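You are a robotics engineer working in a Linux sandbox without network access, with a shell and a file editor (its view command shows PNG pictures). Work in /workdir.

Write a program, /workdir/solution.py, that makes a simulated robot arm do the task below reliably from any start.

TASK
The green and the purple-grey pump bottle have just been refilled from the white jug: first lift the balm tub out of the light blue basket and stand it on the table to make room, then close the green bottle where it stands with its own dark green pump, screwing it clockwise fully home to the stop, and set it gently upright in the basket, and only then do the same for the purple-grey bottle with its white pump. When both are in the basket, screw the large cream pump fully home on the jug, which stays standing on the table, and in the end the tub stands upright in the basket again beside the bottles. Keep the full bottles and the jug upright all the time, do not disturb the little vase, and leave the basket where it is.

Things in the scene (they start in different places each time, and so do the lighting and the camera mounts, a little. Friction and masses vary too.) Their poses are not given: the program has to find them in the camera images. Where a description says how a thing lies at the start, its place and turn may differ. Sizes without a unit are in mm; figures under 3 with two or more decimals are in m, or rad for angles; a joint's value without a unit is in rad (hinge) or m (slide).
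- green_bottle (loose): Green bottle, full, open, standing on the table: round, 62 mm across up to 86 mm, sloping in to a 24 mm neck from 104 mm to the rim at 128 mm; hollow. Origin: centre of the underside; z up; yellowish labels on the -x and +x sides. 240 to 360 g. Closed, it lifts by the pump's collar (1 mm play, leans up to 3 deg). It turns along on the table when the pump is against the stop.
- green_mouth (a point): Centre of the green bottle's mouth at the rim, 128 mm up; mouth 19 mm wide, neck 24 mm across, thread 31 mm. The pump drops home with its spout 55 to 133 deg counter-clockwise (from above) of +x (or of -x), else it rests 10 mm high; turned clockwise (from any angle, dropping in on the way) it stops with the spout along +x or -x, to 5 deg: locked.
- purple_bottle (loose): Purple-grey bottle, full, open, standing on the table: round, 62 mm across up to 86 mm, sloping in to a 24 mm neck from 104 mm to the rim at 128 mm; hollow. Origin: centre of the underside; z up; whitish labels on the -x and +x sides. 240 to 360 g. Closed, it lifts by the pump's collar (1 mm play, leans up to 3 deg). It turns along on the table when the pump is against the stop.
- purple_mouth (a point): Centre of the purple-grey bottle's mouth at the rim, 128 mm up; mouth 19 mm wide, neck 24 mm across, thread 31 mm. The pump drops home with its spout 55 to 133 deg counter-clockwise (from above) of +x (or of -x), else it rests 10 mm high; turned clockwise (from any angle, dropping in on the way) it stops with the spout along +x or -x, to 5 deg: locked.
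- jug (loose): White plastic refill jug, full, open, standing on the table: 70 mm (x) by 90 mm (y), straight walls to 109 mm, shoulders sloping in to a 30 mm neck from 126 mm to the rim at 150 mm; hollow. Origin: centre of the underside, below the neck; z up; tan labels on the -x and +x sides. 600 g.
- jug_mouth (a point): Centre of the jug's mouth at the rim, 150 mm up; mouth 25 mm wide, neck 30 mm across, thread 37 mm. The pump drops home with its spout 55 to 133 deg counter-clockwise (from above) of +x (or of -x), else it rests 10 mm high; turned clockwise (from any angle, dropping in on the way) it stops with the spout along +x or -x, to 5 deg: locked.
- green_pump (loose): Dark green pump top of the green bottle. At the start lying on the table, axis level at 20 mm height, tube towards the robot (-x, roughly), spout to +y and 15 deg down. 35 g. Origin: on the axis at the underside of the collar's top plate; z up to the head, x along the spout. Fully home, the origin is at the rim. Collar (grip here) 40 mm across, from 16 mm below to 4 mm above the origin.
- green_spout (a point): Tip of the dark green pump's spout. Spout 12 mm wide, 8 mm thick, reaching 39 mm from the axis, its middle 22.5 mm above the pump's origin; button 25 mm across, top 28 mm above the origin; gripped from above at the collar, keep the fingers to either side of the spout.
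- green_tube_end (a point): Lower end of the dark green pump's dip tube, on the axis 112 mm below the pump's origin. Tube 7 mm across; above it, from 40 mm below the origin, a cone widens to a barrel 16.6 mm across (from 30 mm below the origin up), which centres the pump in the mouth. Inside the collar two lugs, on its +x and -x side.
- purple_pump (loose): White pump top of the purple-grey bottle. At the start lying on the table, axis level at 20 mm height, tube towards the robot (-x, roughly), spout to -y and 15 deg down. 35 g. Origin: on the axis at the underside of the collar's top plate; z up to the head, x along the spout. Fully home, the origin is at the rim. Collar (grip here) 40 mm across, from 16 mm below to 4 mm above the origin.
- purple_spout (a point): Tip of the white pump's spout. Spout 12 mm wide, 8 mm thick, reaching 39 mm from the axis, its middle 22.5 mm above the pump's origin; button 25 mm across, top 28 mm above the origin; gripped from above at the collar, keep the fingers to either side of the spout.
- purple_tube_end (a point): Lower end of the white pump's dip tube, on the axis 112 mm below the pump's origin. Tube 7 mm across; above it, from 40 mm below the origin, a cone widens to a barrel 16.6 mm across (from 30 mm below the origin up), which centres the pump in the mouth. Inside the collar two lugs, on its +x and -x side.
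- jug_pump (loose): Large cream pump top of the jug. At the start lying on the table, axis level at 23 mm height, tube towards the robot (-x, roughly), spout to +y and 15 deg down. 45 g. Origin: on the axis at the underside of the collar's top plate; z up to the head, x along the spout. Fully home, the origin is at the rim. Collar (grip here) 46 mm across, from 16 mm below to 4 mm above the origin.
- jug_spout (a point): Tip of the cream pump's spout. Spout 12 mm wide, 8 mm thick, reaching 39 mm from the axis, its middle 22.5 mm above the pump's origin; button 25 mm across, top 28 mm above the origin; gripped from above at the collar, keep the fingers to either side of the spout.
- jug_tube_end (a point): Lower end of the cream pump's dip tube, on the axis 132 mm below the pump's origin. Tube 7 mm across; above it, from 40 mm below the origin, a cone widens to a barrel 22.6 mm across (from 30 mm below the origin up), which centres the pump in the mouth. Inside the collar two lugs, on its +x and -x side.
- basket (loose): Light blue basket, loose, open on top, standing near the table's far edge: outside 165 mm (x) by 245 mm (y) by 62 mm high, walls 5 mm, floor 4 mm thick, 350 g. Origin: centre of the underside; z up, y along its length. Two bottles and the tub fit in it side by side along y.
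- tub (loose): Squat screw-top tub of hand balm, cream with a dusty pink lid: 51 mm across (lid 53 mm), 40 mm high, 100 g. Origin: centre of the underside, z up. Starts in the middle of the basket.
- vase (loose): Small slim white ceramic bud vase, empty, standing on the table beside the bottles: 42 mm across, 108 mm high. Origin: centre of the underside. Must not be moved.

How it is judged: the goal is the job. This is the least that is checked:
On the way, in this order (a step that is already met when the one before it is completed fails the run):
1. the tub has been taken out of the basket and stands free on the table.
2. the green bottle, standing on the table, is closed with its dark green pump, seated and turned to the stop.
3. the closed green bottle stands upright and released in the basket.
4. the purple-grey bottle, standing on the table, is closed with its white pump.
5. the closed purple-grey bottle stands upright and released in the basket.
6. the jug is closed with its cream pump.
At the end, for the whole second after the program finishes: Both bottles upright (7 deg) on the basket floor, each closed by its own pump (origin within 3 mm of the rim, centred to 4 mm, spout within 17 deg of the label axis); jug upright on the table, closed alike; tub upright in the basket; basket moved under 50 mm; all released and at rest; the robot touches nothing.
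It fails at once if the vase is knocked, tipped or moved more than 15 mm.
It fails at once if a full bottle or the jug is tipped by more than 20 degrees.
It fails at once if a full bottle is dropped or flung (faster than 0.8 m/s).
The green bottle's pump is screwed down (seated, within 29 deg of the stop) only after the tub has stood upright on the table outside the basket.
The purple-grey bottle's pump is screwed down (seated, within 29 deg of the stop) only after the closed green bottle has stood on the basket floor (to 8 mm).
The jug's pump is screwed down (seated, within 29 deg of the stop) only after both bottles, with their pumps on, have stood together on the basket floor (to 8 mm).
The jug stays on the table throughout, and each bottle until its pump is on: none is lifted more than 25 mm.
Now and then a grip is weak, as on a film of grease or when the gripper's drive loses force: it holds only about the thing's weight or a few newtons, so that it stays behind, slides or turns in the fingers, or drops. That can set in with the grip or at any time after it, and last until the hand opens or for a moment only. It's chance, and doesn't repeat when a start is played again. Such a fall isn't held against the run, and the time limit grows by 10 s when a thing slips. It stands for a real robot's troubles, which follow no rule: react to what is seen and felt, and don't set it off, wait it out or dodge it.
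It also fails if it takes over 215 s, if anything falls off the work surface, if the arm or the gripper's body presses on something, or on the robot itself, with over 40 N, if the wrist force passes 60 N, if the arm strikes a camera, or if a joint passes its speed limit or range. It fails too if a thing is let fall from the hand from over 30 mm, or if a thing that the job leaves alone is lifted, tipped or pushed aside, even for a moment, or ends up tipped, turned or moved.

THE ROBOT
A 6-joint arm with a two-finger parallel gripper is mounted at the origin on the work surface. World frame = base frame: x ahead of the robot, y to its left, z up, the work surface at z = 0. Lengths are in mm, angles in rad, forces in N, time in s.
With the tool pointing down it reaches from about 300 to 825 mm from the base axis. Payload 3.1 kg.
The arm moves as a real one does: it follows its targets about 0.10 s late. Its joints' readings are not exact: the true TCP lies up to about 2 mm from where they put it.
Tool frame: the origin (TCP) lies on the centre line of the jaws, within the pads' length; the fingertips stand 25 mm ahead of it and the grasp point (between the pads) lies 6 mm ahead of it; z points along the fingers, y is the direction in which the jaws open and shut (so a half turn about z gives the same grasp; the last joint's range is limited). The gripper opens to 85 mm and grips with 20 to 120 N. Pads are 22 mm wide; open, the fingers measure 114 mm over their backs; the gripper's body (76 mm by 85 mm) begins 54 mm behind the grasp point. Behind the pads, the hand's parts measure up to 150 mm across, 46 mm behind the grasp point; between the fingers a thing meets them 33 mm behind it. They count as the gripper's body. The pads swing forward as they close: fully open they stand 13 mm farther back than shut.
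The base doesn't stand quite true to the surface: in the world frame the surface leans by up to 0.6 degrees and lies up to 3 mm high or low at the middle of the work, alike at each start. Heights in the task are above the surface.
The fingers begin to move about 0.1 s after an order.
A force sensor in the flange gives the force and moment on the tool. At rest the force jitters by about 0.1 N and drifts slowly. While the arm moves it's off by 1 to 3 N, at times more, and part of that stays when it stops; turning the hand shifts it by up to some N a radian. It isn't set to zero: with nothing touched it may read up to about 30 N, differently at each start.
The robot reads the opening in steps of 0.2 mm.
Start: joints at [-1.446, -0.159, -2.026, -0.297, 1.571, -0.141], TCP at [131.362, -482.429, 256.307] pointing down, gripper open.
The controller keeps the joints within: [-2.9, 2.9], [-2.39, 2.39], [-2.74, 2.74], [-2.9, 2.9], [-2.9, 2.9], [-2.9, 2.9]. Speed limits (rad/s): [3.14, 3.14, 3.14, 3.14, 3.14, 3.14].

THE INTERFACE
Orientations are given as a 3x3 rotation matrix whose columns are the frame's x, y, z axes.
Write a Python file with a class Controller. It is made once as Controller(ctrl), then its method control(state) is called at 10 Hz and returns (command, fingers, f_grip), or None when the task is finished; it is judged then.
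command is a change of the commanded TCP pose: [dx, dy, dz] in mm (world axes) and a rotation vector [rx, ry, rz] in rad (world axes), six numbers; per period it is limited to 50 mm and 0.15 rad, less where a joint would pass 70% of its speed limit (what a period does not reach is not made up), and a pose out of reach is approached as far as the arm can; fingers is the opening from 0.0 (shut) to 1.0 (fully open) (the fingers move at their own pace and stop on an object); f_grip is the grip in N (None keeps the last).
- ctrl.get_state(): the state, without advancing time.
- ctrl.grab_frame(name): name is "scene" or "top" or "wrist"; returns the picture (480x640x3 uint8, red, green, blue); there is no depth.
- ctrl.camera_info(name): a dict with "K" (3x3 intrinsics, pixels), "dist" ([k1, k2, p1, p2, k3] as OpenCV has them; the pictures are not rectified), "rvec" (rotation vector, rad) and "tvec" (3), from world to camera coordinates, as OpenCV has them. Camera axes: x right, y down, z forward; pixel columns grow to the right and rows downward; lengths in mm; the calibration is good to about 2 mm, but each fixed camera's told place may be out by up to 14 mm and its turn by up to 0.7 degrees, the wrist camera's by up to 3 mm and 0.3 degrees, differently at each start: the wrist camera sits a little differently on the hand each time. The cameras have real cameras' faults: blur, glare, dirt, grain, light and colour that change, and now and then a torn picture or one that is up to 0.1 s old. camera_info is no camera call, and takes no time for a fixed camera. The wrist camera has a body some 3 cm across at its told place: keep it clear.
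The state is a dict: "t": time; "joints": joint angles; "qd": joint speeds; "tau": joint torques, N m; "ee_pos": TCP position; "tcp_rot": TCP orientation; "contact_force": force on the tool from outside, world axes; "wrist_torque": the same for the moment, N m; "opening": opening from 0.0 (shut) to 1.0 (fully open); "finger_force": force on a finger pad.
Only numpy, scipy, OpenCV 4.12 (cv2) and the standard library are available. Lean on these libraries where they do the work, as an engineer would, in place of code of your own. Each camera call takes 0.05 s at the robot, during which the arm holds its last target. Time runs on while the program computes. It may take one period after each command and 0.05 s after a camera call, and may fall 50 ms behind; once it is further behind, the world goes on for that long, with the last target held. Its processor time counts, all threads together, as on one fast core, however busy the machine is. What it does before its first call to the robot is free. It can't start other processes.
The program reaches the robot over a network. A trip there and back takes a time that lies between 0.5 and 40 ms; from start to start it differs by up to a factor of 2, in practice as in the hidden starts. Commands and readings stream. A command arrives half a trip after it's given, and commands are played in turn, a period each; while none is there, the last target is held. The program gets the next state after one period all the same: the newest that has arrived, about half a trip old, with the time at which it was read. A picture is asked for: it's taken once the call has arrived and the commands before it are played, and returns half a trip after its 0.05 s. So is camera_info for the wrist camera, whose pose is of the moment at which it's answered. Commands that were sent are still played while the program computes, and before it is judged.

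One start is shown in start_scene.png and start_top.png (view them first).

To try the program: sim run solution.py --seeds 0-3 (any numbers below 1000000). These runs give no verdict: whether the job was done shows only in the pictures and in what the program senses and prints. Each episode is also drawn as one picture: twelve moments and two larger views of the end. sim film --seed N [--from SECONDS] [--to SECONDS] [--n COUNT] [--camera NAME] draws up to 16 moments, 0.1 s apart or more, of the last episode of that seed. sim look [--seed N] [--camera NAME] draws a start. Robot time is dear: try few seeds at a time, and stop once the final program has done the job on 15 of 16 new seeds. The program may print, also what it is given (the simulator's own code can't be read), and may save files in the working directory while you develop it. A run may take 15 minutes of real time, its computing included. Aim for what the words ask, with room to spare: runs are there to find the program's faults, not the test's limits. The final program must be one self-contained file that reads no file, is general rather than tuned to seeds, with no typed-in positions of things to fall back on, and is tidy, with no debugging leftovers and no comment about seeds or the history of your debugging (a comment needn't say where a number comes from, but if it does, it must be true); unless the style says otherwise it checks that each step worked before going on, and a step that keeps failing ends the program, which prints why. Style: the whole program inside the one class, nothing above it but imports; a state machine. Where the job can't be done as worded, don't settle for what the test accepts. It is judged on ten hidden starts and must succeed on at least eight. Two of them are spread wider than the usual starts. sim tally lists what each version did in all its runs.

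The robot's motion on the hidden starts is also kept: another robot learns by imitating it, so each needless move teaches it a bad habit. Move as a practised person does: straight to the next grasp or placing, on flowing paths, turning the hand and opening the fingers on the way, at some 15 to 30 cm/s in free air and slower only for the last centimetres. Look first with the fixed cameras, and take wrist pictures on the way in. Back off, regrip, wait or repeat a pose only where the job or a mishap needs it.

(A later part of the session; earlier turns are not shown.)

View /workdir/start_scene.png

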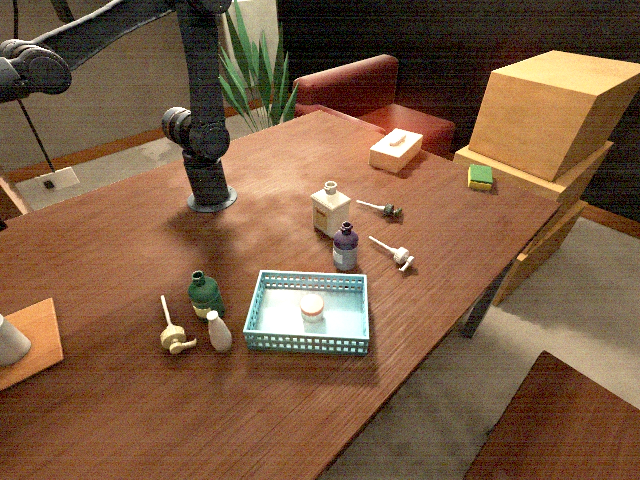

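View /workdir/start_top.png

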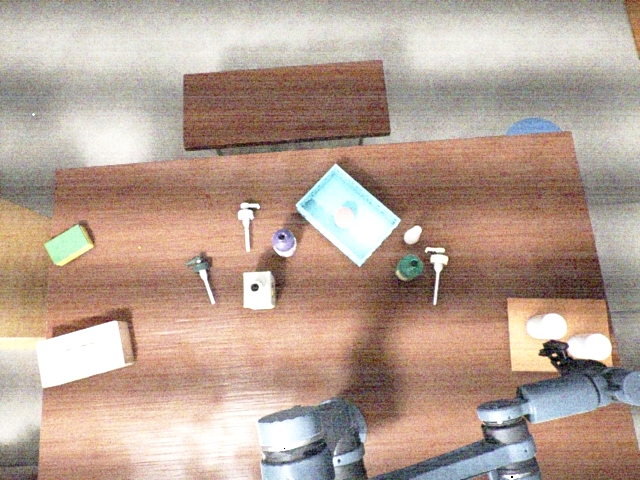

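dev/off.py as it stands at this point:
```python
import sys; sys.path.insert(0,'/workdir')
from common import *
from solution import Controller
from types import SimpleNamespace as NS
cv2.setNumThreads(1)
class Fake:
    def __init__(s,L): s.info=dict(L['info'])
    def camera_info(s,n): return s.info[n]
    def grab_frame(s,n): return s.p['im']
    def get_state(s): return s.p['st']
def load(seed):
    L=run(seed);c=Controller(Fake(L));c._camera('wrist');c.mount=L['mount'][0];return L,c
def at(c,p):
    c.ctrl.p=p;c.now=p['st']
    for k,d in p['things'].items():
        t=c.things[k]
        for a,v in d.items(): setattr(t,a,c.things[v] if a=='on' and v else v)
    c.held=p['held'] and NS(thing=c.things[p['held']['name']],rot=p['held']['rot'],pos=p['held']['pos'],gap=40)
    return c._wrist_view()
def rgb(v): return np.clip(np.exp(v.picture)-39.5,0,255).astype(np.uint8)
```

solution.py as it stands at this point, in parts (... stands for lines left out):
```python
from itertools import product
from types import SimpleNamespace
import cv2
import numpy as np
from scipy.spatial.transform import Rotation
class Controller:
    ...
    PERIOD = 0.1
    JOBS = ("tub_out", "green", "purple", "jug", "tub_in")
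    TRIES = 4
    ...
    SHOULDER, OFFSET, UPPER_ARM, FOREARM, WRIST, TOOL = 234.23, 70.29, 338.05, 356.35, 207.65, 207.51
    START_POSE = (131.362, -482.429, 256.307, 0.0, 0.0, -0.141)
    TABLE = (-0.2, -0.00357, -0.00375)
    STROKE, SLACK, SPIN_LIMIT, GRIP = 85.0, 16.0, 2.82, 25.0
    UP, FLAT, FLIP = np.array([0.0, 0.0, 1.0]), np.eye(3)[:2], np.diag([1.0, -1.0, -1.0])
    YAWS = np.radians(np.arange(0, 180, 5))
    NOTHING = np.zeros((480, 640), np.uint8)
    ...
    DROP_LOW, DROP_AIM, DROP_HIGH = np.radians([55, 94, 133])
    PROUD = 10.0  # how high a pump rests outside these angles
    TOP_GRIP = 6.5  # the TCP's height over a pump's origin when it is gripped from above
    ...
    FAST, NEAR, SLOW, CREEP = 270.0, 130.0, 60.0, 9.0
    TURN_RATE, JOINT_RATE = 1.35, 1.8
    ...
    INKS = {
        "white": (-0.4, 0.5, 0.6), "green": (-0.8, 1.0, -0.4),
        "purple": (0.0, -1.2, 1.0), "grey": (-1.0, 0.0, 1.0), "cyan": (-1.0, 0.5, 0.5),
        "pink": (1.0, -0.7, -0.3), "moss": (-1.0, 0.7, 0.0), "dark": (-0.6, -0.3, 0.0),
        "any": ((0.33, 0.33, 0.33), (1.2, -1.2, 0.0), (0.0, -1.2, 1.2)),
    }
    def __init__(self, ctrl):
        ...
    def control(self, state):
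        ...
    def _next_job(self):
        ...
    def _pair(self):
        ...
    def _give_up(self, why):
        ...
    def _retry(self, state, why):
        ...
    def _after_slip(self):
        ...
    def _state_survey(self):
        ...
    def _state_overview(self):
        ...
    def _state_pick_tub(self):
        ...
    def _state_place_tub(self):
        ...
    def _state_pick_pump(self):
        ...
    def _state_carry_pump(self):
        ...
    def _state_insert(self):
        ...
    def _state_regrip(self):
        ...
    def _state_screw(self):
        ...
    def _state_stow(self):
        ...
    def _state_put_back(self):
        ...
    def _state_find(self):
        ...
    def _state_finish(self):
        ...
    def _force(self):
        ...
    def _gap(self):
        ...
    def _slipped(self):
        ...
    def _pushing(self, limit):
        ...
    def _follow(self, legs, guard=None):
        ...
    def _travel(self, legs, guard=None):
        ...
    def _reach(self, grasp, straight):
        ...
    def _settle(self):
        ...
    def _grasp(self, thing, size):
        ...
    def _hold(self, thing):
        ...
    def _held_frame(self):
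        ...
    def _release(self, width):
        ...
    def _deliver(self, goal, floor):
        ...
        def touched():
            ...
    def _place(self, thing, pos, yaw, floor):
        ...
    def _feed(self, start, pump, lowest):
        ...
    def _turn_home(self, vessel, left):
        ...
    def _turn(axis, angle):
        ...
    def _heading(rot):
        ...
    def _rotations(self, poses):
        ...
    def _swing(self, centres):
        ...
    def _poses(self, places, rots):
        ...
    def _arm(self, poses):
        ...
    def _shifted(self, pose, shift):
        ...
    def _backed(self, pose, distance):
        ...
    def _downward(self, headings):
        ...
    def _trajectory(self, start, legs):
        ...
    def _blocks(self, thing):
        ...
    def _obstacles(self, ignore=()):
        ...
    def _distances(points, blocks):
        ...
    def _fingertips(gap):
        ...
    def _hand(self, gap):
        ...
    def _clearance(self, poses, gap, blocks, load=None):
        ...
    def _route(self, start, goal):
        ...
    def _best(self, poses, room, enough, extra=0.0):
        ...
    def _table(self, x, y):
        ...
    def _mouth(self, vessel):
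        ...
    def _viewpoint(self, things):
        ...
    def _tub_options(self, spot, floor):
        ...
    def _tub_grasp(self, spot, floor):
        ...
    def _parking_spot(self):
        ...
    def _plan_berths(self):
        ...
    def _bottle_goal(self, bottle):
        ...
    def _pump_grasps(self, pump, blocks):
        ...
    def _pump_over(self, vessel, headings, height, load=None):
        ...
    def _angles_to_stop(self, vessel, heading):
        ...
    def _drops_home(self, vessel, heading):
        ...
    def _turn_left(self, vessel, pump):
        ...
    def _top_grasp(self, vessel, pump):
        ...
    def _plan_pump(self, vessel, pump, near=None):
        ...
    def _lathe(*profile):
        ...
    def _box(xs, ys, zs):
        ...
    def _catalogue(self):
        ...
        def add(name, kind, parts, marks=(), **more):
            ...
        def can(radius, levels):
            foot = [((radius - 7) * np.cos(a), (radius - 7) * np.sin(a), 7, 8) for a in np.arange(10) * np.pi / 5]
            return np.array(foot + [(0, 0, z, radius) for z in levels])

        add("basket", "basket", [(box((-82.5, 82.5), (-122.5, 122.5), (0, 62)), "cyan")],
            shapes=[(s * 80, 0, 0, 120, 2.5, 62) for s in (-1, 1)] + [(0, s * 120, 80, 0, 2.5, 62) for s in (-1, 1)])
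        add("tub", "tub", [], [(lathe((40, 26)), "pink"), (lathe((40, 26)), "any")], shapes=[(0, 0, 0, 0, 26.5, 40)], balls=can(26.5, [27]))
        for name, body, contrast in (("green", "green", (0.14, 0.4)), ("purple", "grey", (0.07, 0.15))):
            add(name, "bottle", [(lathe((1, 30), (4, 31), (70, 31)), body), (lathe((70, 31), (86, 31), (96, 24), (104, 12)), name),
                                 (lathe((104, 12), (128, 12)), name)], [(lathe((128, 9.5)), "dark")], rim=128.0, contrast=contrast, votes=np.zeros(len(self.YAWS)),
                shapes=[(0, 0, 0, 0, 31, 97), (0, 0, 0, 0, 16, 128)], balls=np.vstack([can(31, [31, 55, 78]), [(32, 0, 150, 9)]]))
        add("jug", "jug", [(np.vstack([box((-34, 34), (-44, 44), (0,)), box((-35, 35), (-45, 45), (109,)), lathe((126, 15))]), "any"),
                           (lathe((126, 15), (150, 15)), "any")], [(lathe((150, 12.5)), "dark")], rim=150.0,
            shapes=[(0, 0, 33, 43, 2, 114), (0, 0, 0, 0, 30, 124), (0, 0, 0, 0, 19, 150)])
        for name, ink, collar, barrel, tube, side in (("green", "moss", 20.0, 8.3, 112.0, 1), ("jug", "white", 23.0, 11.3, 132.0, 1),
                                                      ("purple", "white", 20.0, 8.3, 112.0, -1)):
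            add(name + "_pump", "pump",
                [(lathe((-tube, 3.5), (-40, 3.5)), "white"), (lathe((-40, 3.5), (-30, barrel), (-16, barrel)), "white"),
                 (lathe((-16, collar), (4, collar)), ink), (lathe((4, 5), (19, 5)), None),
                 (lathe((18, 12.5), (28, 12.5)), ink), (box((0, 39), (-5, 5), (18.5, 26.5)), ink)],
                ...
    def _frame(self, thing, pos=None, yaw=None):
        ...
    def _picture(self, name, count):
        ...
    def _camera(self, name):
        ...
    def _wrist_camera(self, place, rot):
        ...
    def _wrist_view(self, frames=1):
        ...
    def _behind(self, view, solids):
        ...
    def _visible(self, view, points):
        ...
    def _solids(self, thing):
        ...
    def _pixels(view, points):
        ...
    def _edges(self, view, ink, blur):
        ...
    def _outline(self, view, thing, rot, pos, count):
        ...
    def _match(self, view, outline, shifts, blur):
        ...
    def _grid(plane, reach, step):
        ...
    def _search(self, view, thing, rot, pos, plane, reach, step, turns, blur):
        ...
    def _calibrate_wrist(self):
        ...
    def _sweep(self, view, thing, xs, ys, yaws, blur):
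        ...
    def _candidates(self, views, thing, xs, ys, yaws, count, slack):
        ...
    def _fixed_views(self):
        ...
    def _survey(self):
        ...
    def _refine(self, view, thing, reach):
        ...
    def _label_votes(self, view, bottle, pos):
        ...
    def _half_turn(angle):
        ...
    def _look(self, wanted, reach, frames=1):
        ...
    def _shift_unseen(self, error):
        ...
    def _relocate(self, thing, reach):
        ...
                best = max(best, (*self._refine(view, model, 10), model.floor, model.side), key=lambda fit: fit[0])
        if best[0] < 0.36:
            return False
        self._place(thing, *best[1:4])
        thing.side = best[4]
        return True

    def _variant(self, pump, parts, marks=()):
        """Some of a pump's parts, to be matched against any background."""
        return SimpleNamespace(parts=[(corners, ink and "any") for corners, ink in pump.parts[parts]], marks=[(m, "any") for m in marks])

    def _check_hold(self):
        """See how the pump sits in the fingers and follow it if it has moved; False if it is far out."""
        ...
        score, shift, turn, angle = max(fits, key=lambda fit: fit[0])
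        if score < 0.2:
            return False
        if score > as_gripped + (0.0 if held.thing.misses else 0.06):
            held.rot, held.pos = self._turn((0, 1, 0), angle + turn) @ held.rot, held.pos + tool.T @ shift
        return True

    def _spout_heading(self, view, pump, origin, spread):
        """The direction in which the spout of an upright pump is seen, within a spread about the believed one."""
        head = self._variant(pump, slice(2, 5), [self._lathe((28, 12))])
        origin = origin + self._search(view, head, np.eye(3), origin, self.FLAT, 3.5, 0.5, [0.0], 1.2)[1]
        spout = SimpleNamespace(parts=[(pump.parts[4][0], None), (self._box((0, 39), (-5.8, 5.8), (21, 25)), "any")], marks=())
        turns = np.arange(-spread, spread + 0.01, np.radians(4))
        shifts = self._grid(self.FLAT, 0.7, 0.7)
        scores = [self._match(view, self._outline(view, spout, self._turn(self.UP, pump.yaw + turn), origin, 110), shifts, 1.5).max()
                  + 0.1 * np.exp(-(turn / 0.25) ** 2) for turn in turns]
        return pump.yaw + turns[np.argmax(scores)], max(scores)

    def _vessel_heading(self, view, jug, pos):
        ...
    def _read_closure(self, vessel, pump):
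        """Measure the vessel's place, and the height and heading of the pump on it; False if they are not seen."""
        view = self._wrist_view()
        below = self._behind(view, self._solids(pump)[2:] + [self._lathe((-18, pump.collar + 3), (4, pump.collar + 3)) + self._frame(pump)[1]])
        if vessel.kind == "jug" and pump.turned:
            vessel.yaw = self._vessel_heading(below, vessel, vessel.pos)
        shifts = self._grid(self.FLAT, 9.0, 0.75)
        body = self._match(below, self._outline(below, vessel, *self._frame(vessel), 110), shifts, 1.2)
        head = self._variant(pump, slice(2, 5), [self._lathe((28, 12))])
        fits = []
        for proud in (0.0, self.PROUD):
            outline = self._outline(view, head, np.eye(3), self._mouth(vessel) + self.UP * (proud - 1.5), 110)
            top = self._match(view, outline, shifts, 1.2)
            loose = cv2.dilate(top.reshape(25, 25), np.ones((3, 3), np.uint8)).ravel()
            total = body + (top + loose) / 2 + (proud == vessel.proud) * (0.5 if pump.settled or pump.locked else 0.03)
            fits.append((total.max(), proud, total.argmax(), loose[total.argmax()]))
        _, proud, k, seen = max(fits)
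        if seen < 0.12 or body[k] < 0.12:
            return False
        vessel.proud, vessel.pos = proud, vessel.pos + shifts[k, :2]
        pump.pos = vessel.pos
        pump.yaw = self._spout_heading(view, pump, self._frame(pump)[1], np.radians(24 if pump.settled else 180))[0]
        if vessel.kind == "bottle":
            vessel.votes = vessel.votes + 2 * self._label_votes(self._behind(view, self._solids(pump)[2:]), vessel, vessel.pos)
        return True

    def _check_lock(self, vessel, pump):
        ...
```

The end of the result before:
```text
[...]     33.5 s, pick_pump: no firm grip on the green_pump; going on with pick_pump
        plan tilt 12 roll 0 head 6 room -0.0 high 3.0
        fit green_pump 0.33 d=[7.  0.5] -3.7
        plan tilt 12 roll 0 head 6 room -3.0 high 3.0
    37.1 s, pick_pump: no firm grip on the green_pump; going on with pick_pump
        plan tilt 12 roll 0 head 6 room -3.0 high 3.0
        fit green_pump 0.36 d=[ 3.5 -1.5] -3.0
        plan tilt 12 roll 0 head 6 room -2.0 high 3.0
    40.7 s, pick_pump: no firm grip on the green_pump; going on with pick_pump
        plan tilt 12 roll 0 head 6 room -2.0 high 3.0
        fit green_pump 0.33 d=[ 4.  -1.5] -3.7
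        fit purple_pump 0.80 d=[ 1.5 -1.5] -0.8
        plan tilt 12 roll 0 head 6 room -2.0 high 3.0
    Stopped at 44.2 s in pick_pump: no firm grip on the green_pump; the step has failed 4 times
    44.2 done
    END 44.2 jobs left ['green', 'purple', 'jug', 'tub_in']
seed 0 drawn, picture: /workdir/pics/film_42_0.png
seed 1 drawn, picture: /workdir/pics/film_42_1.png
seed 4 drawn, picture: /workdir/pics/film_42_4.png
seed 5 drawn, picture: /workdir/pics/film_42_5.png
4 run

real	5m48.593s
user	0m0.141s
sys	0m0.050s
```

```bash
cd /workdir/dev; mkdir -p keep; for s in 0 1 4 5; do cp runs/s$s.pkl runs/s$((s+1000)).pkl; done; cat > t13.py <<'E'
from off import *
T=[]
for s in map(int,sys.argv[1:]):
    L,c=load(s);seen=set()
    for p in L['pic']:
        if p['state']!='insert' or p['job'] in seen: continue
        seen.add(p['job'])
        v=at(c,p);pump=c.things[p['job']+'_pump']
        im=cv2.resize(rgb(v)[190:470,190:490],None,fx=1.6,fy=1.6,interpolation=cv2.INTER_CUBIC)
        def dot(P,col):
            for u in c._pixels(v,P).reshape(-1,2): cv2.circle(im,tuple(((u-(190,190)+.5)*1.6).round().astype(int)),1,col,-1)
        m=c._variant(pump,slice(None))
        for _,P,_ in c._outline(v,m,*c._held_frame(),150): dot(P,(0,255,0))
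        r=c._check_hold()
        for _,P,_ in c._outline(v,m,*c._held_frame(),150): dot(P,(255,0,0))
        cv2.putText(im,'%d %s %s'%(s,p['job'],getattr(c,'dbg','')),(2,14),0,.5,(255,255,0));T.append(im)
save('a.png',mont(T,4))
E
python3 t13.py 1000 1001 1004 1005 2 3
```

View /workdir/dev/a.png

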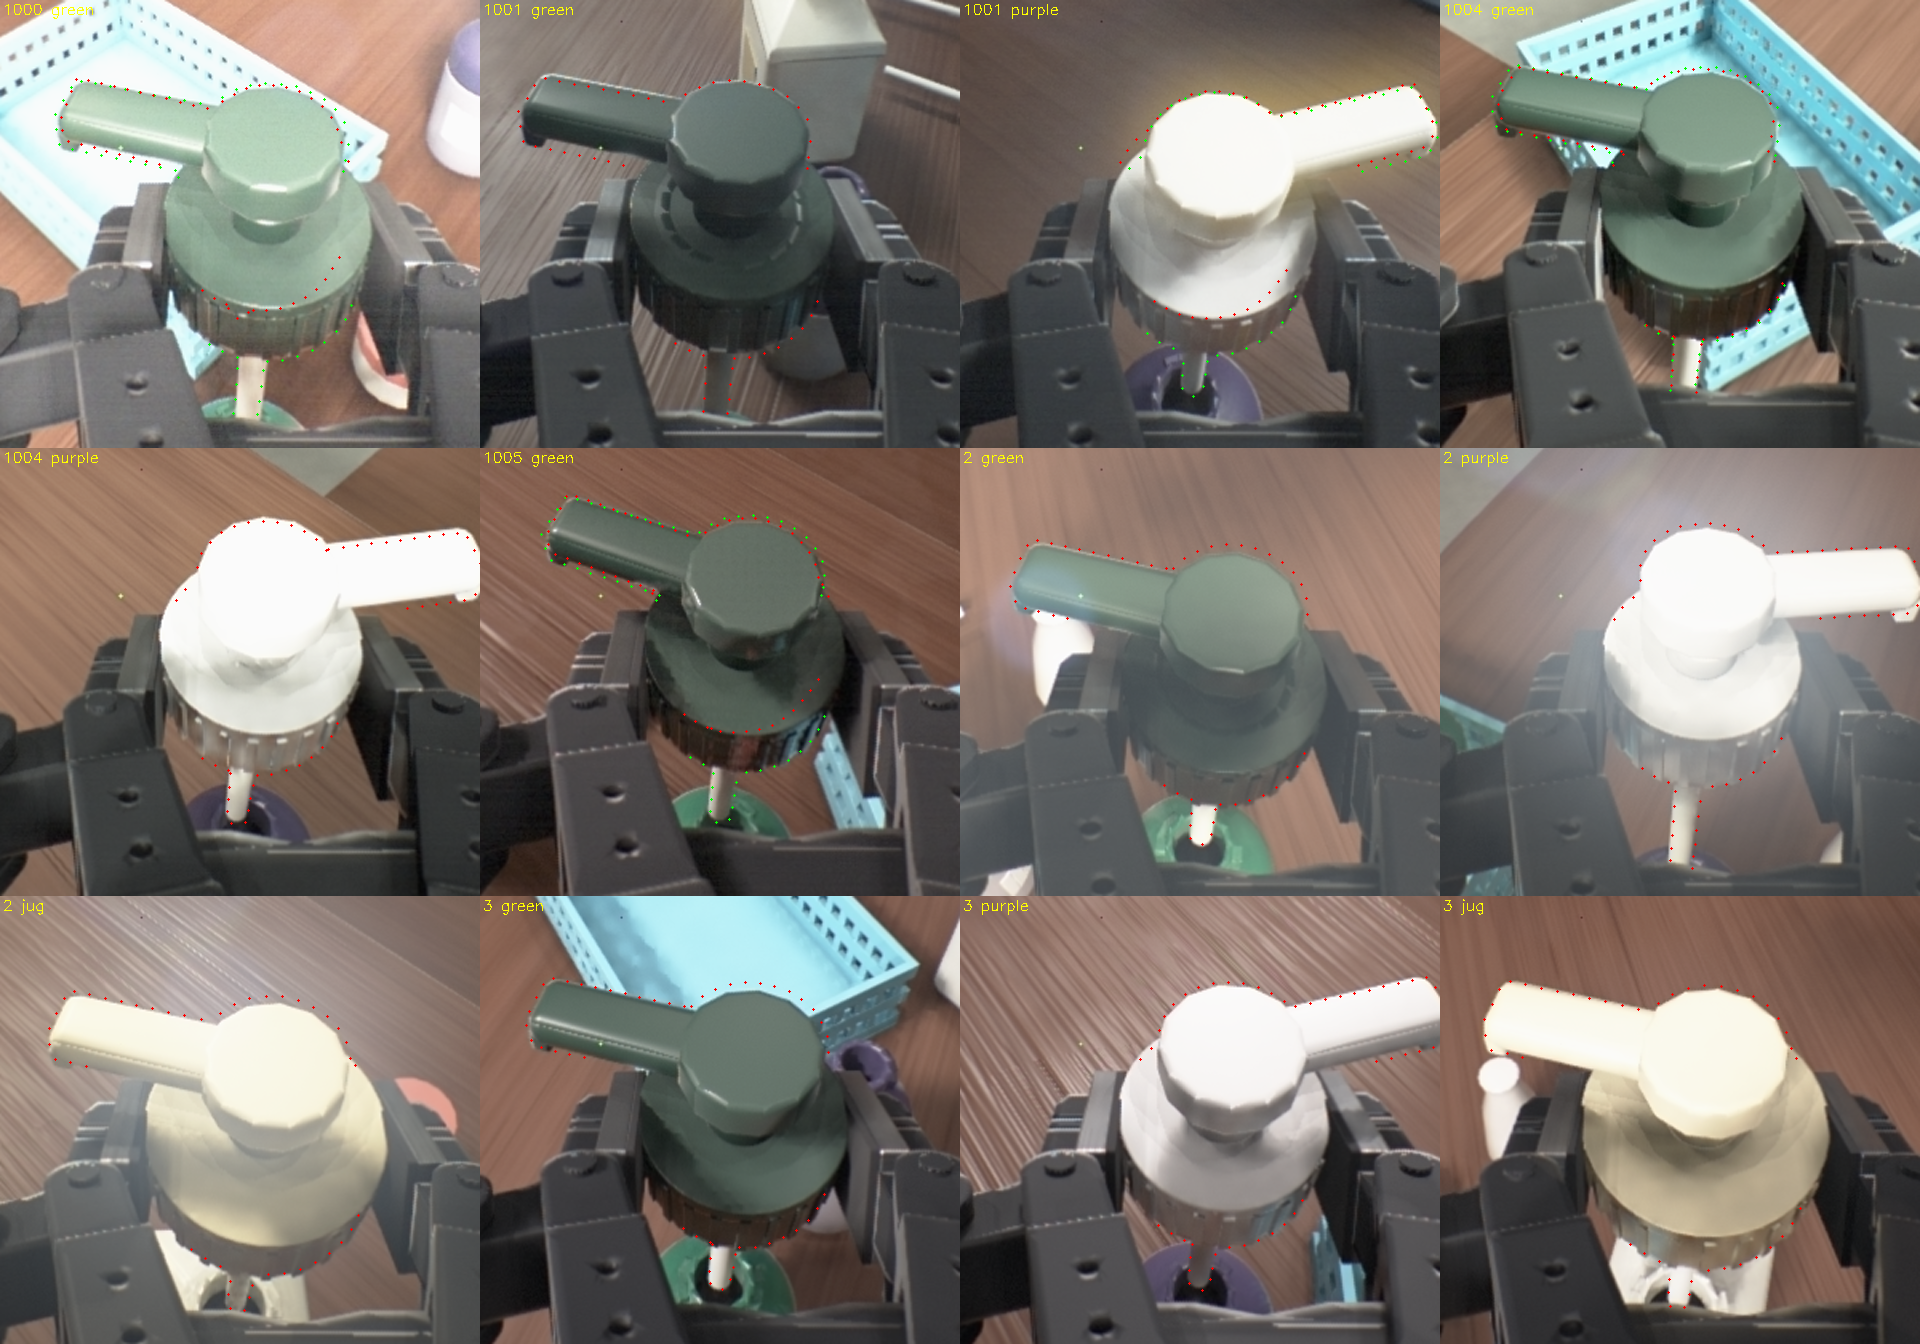

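```bash
cd /workdir; python3 - <<'E'
s=open('solution.py').read()
def sub(a,b,new):
    global s
    i=s.index(a); j=s.index(b,i) if b else len(s); s=s[:i]+new+s[j:]
def rep(a,b):
    global s
    assert a in s,a
    s=s.replace(a,b)
rep('(lathe((18, 12.5), (28, 12.5)), ink), (box((0, 39), (-5, 5), (18.5, 26.5)), ink)]','(lathe((18, 12.2), (27.5, 12.2)), ink), (np.vstack([box((0, 38.5), (-5.7, 5.7), (20.5, 24.5)), box((0, 37), (-4, 4), (18.5, 26.5))]), ink)]')
sub('    def _variant','    def _spout_heading','''    def _variant(self, pump, first):
        """A pump's parts from the first given one upward, with its rims, to be matched against any background."""
        return SimpleNamespace(parts=[(corners, ink and "any") for corners, ink in pump.parts[first:]],
                               marks=[(self._lathe(ring), "any") for ring in ((27.5, 12), (4, pump.collar - 0.3))])

    def _check_hold(self, view):
        """See how the pump sits in the fingers, and follow it if it has clearly moved; False if it is far out."""
        held, tool, (rot, pos) = self.held, self.now["tcp_rot"], self._held_frame()
        model, plane = self._variant(held.thing, 0), np.array([tool[:, 2], tool[:, 0]])
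        as_gripped = self._search(view, model, rot, pos, plane, 3.0, 0.5, np.radians([-1.5, 0, 1.5]), 1.2)[0]
        self.dbg = '%.2f' % as_gripped
        if as_gripped > 0.6:
            return True
        fits = []
        for angle in np.radians(np.arange(-18, 19, 4.5)):
            turned = self._turn(tool[:, 1], angle) @ rot
            origin = pos + 6 * (turned - rot)[:, 2]
            score, shift, turn = self._search(view, model, turned, origin, plane, 9.0, 0.75, np.radians([-1.5, 0, 1.5]), 1.2)
            fits.append((score, angle + turn, origin + shift - pos))
        score, angle, shift = max(fits, key=lambda fit: fit[0])
        self.dbg += ' %.2f %.0f %s' % (score, np.degrees(angle), (tool.T @ shift).round())
        if score > 1.4 * as_gripped:
            held.rot, held.pos = self._turn((0, 1, 0), angle) @ held.rot, held.pos + tool.T @ shift
        return score > 0.17

    def _check_mouth(self, view, vessel):
        """Measure the mouth once more, through the gap between the held pump's collar and the palm."""
        rot, pos = self._held_frame()
        view = self._behind(view, [corners * (1.15, 1.15, 1) @ rot.T + pos for corners, _ in self.held.thing.parts[:2]]
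                            + [self.held.thing.parts[2][0] * 1.04 @ rot.T + pos])
        hole = vessel.marks[0]
        model = SimpleNamespace(parts=(), marks=[hole])
        score, shift, _ = self._search(view, model, *self._frame(vessel), self.FLAT, 8.0, 0.5, [0.0], 1.0)
        self.dbg2 = score, shift[:2], view, model
        if score > 0.45:
            vessel.pos = vessel.pos + shift[:2]

''')
rep('self._variant(pump, slice(2, 5), [self._lathe((28, 12))])','self._variant(pump, 2)')
open('solution.py','w').write(s)
E
cd dev; cat > t13.py <<'E'
from off import *
T=[]
for s in map(int,sys.argv[1:]):
    L,c=load(s);seen=set()
    for p in L['pic']:
        if p['state']!='insert' or p['job'] in seen: continue
        seen.add(p['job'])
        v=at(c,p);pump=c.things[p['job']+'_pump'];ves=c.things[p['job']]
        im=cv2.resize(rgb(v)[370:470,270:420],None,fx=3.2,fy=3.2,interpolation=cv2.INTER_CUBIC)
        def dot(P,col):
            for u in c._pixels(v,P).reshape(-1,2): cv2.circle(im,tuple(((u-(270,370)+.5)*3.2).round().astype(int)),1,col,-1)
        r=c._check_hold(v);out=[c.dbg]
        for ang,sh in((6,(0,0,0)),(-10,(0,0,0)),(0,(4,0,-4))):
            at(c,p);c.held.rot=c._turn((0,1,0),np.radians(ang))@c.held.rot;c.held.pos=c.held.pos+sh;c._check_hold(v);out.append(c.dbg)
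        at(c,p);p0=ves.pos;c._check_mouth(v,ves);sc,sh,v2,m=c.dbg2
        for pp,col in((p0,(0,255,0)),(p0+sh,(255,0,0))):
            for _,P,_ in c._outline(v2,m,*c._frame(ves,pp),60): dot(P,col)
        print(s,p['job'],' | '.join(out),'  mouth %.2f'%sc,sh)
        cv2.putText(im,'%d %s %.2f %s'%(s,p['job'],sc,sh),(2,14),0,.5,(255,255,0));T.append(im)
save('a.png',mont(T,4))
E
python3 t13.py 1000 1001 1004 1005 2 3
```

View /workdir/dev/a.png

```text
1000 green 0.36 0.36 0 [ 0. -0. -1.] | 0.29 0.36 -6 [-1. -0.  0.] | 0.23 0.35 9 [-0.  0. -0.] | 0.32 0.36 0 [-5.  0.  4.]   mouth 0.03 [-7.  -7.5]
1001 green 0.41 0.41 2 [1. 0. 0.] | 0.27 0.39 -6 [1. 0. 0.] | 0.24 0.39 10 [ 1.  0. -0.] | 0.38 0.39 2 [-2.  0.  4.]   mouth 0.00 [-8. -8.]
1001 purple 0.53 0.52 2 [ 2. -0. -3.] | 0.45 0.53 -4 [ 2. -0. -3.] | 0.33 0.54 12 [ 2. -0. -3.] | 0.49 0.49 2 [-2. -0.  1.]   mouth 0.53 [ 0.  -0.5]
1004 green 0.42 0.41 2 [0. 0. 0.] | 0.32 0.43 -4 [ 0.  0. -0.] | 0.25 0.40 10 [ 0.  0. -1.] | 0.41 0.42 2 [-4. -0.  4.]   mouth 0.00 [-8. -8.]
1004 purple 0.47 0.46 2 [ 2. -0. -2.] | 0.44 0.48 -4 [ 3. -0. -3.] | 0.35 0.48 10 [ 3.  0. -3.] | 0.49 0.49 2 [-2. -0.  1.]   mouth 0.31 [-5.  8.]
1005 green 0.42 0.42 0 [ 0.  0. -1.] | 0.36 0.43 -6 [ 0.  0. -1.] | 0.29 0.42 12 [ 1.  0. -1.] | 0.41 0.42 0 [-4.  0.  3.]   mouth 0.50 [-1.  -1.5]
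2 green 0.42 0.41 0 [-1. -0. -1.] | 0.35 0.42 -6 [-0.  0. -1.] | 0.26 0.40 10 [-0. -0. -1.] | 0.34 0.39 0 [-4. -0.  3.]   mouth 0.36 [0.  3.5]
2 purple 0.48 0.47 2 [ 1. -0. -2.] | 0.41 0.48 -3 [ 1. -0. -2.] | 0.37 0.45 14 [ 1. -0. -1.] | 0.46 0.46 3 [-3.  0.  3.]   mouth 0.35 [4.5 3.5]
2 jug 0.46 0.45 0 [-0.  0. -1.] | 0.40 0.45 -6 [ 0. -0. -3.] | 0.29 0.46 10 [ 0. -0. -2.] | 0.42 0.42 0 [-4. -0.  2.]   mouth 0.68 [0.5 0. ]
3 green 0.40 0.39 0 [-1. -0.  0.] | 0.31 0.41 -6 [-1.  0.  0.] | 0.26 0.39 12 [-0.  0. -0.] | 0.32 0.39 0 [-5.  0.  5.]   mouth 0.56 [ 0.5 -2. ]
3 purple 0.49 0.49 2 [ 2. -0. -2.] | 0.40 0.49 -6 [ 1.  0. -2.] | 0.28 0.48 12 [ 1.  0. -2.] | 0.46 0.46 2 [-3. -0.  3.]   mouth 0.63 [ 0.5 -1. ]
3 jug 0.46 0.46 0 [ 1.  0. -2.] | 0.40 0.45 -6 [ 1.  0. -3.] | 0.39 0.44 10 [ 1.  0. -2.] | 0.43 0.44 2 [-3.  0.  2.]   mouth 0.53 [2.  3.5]
```

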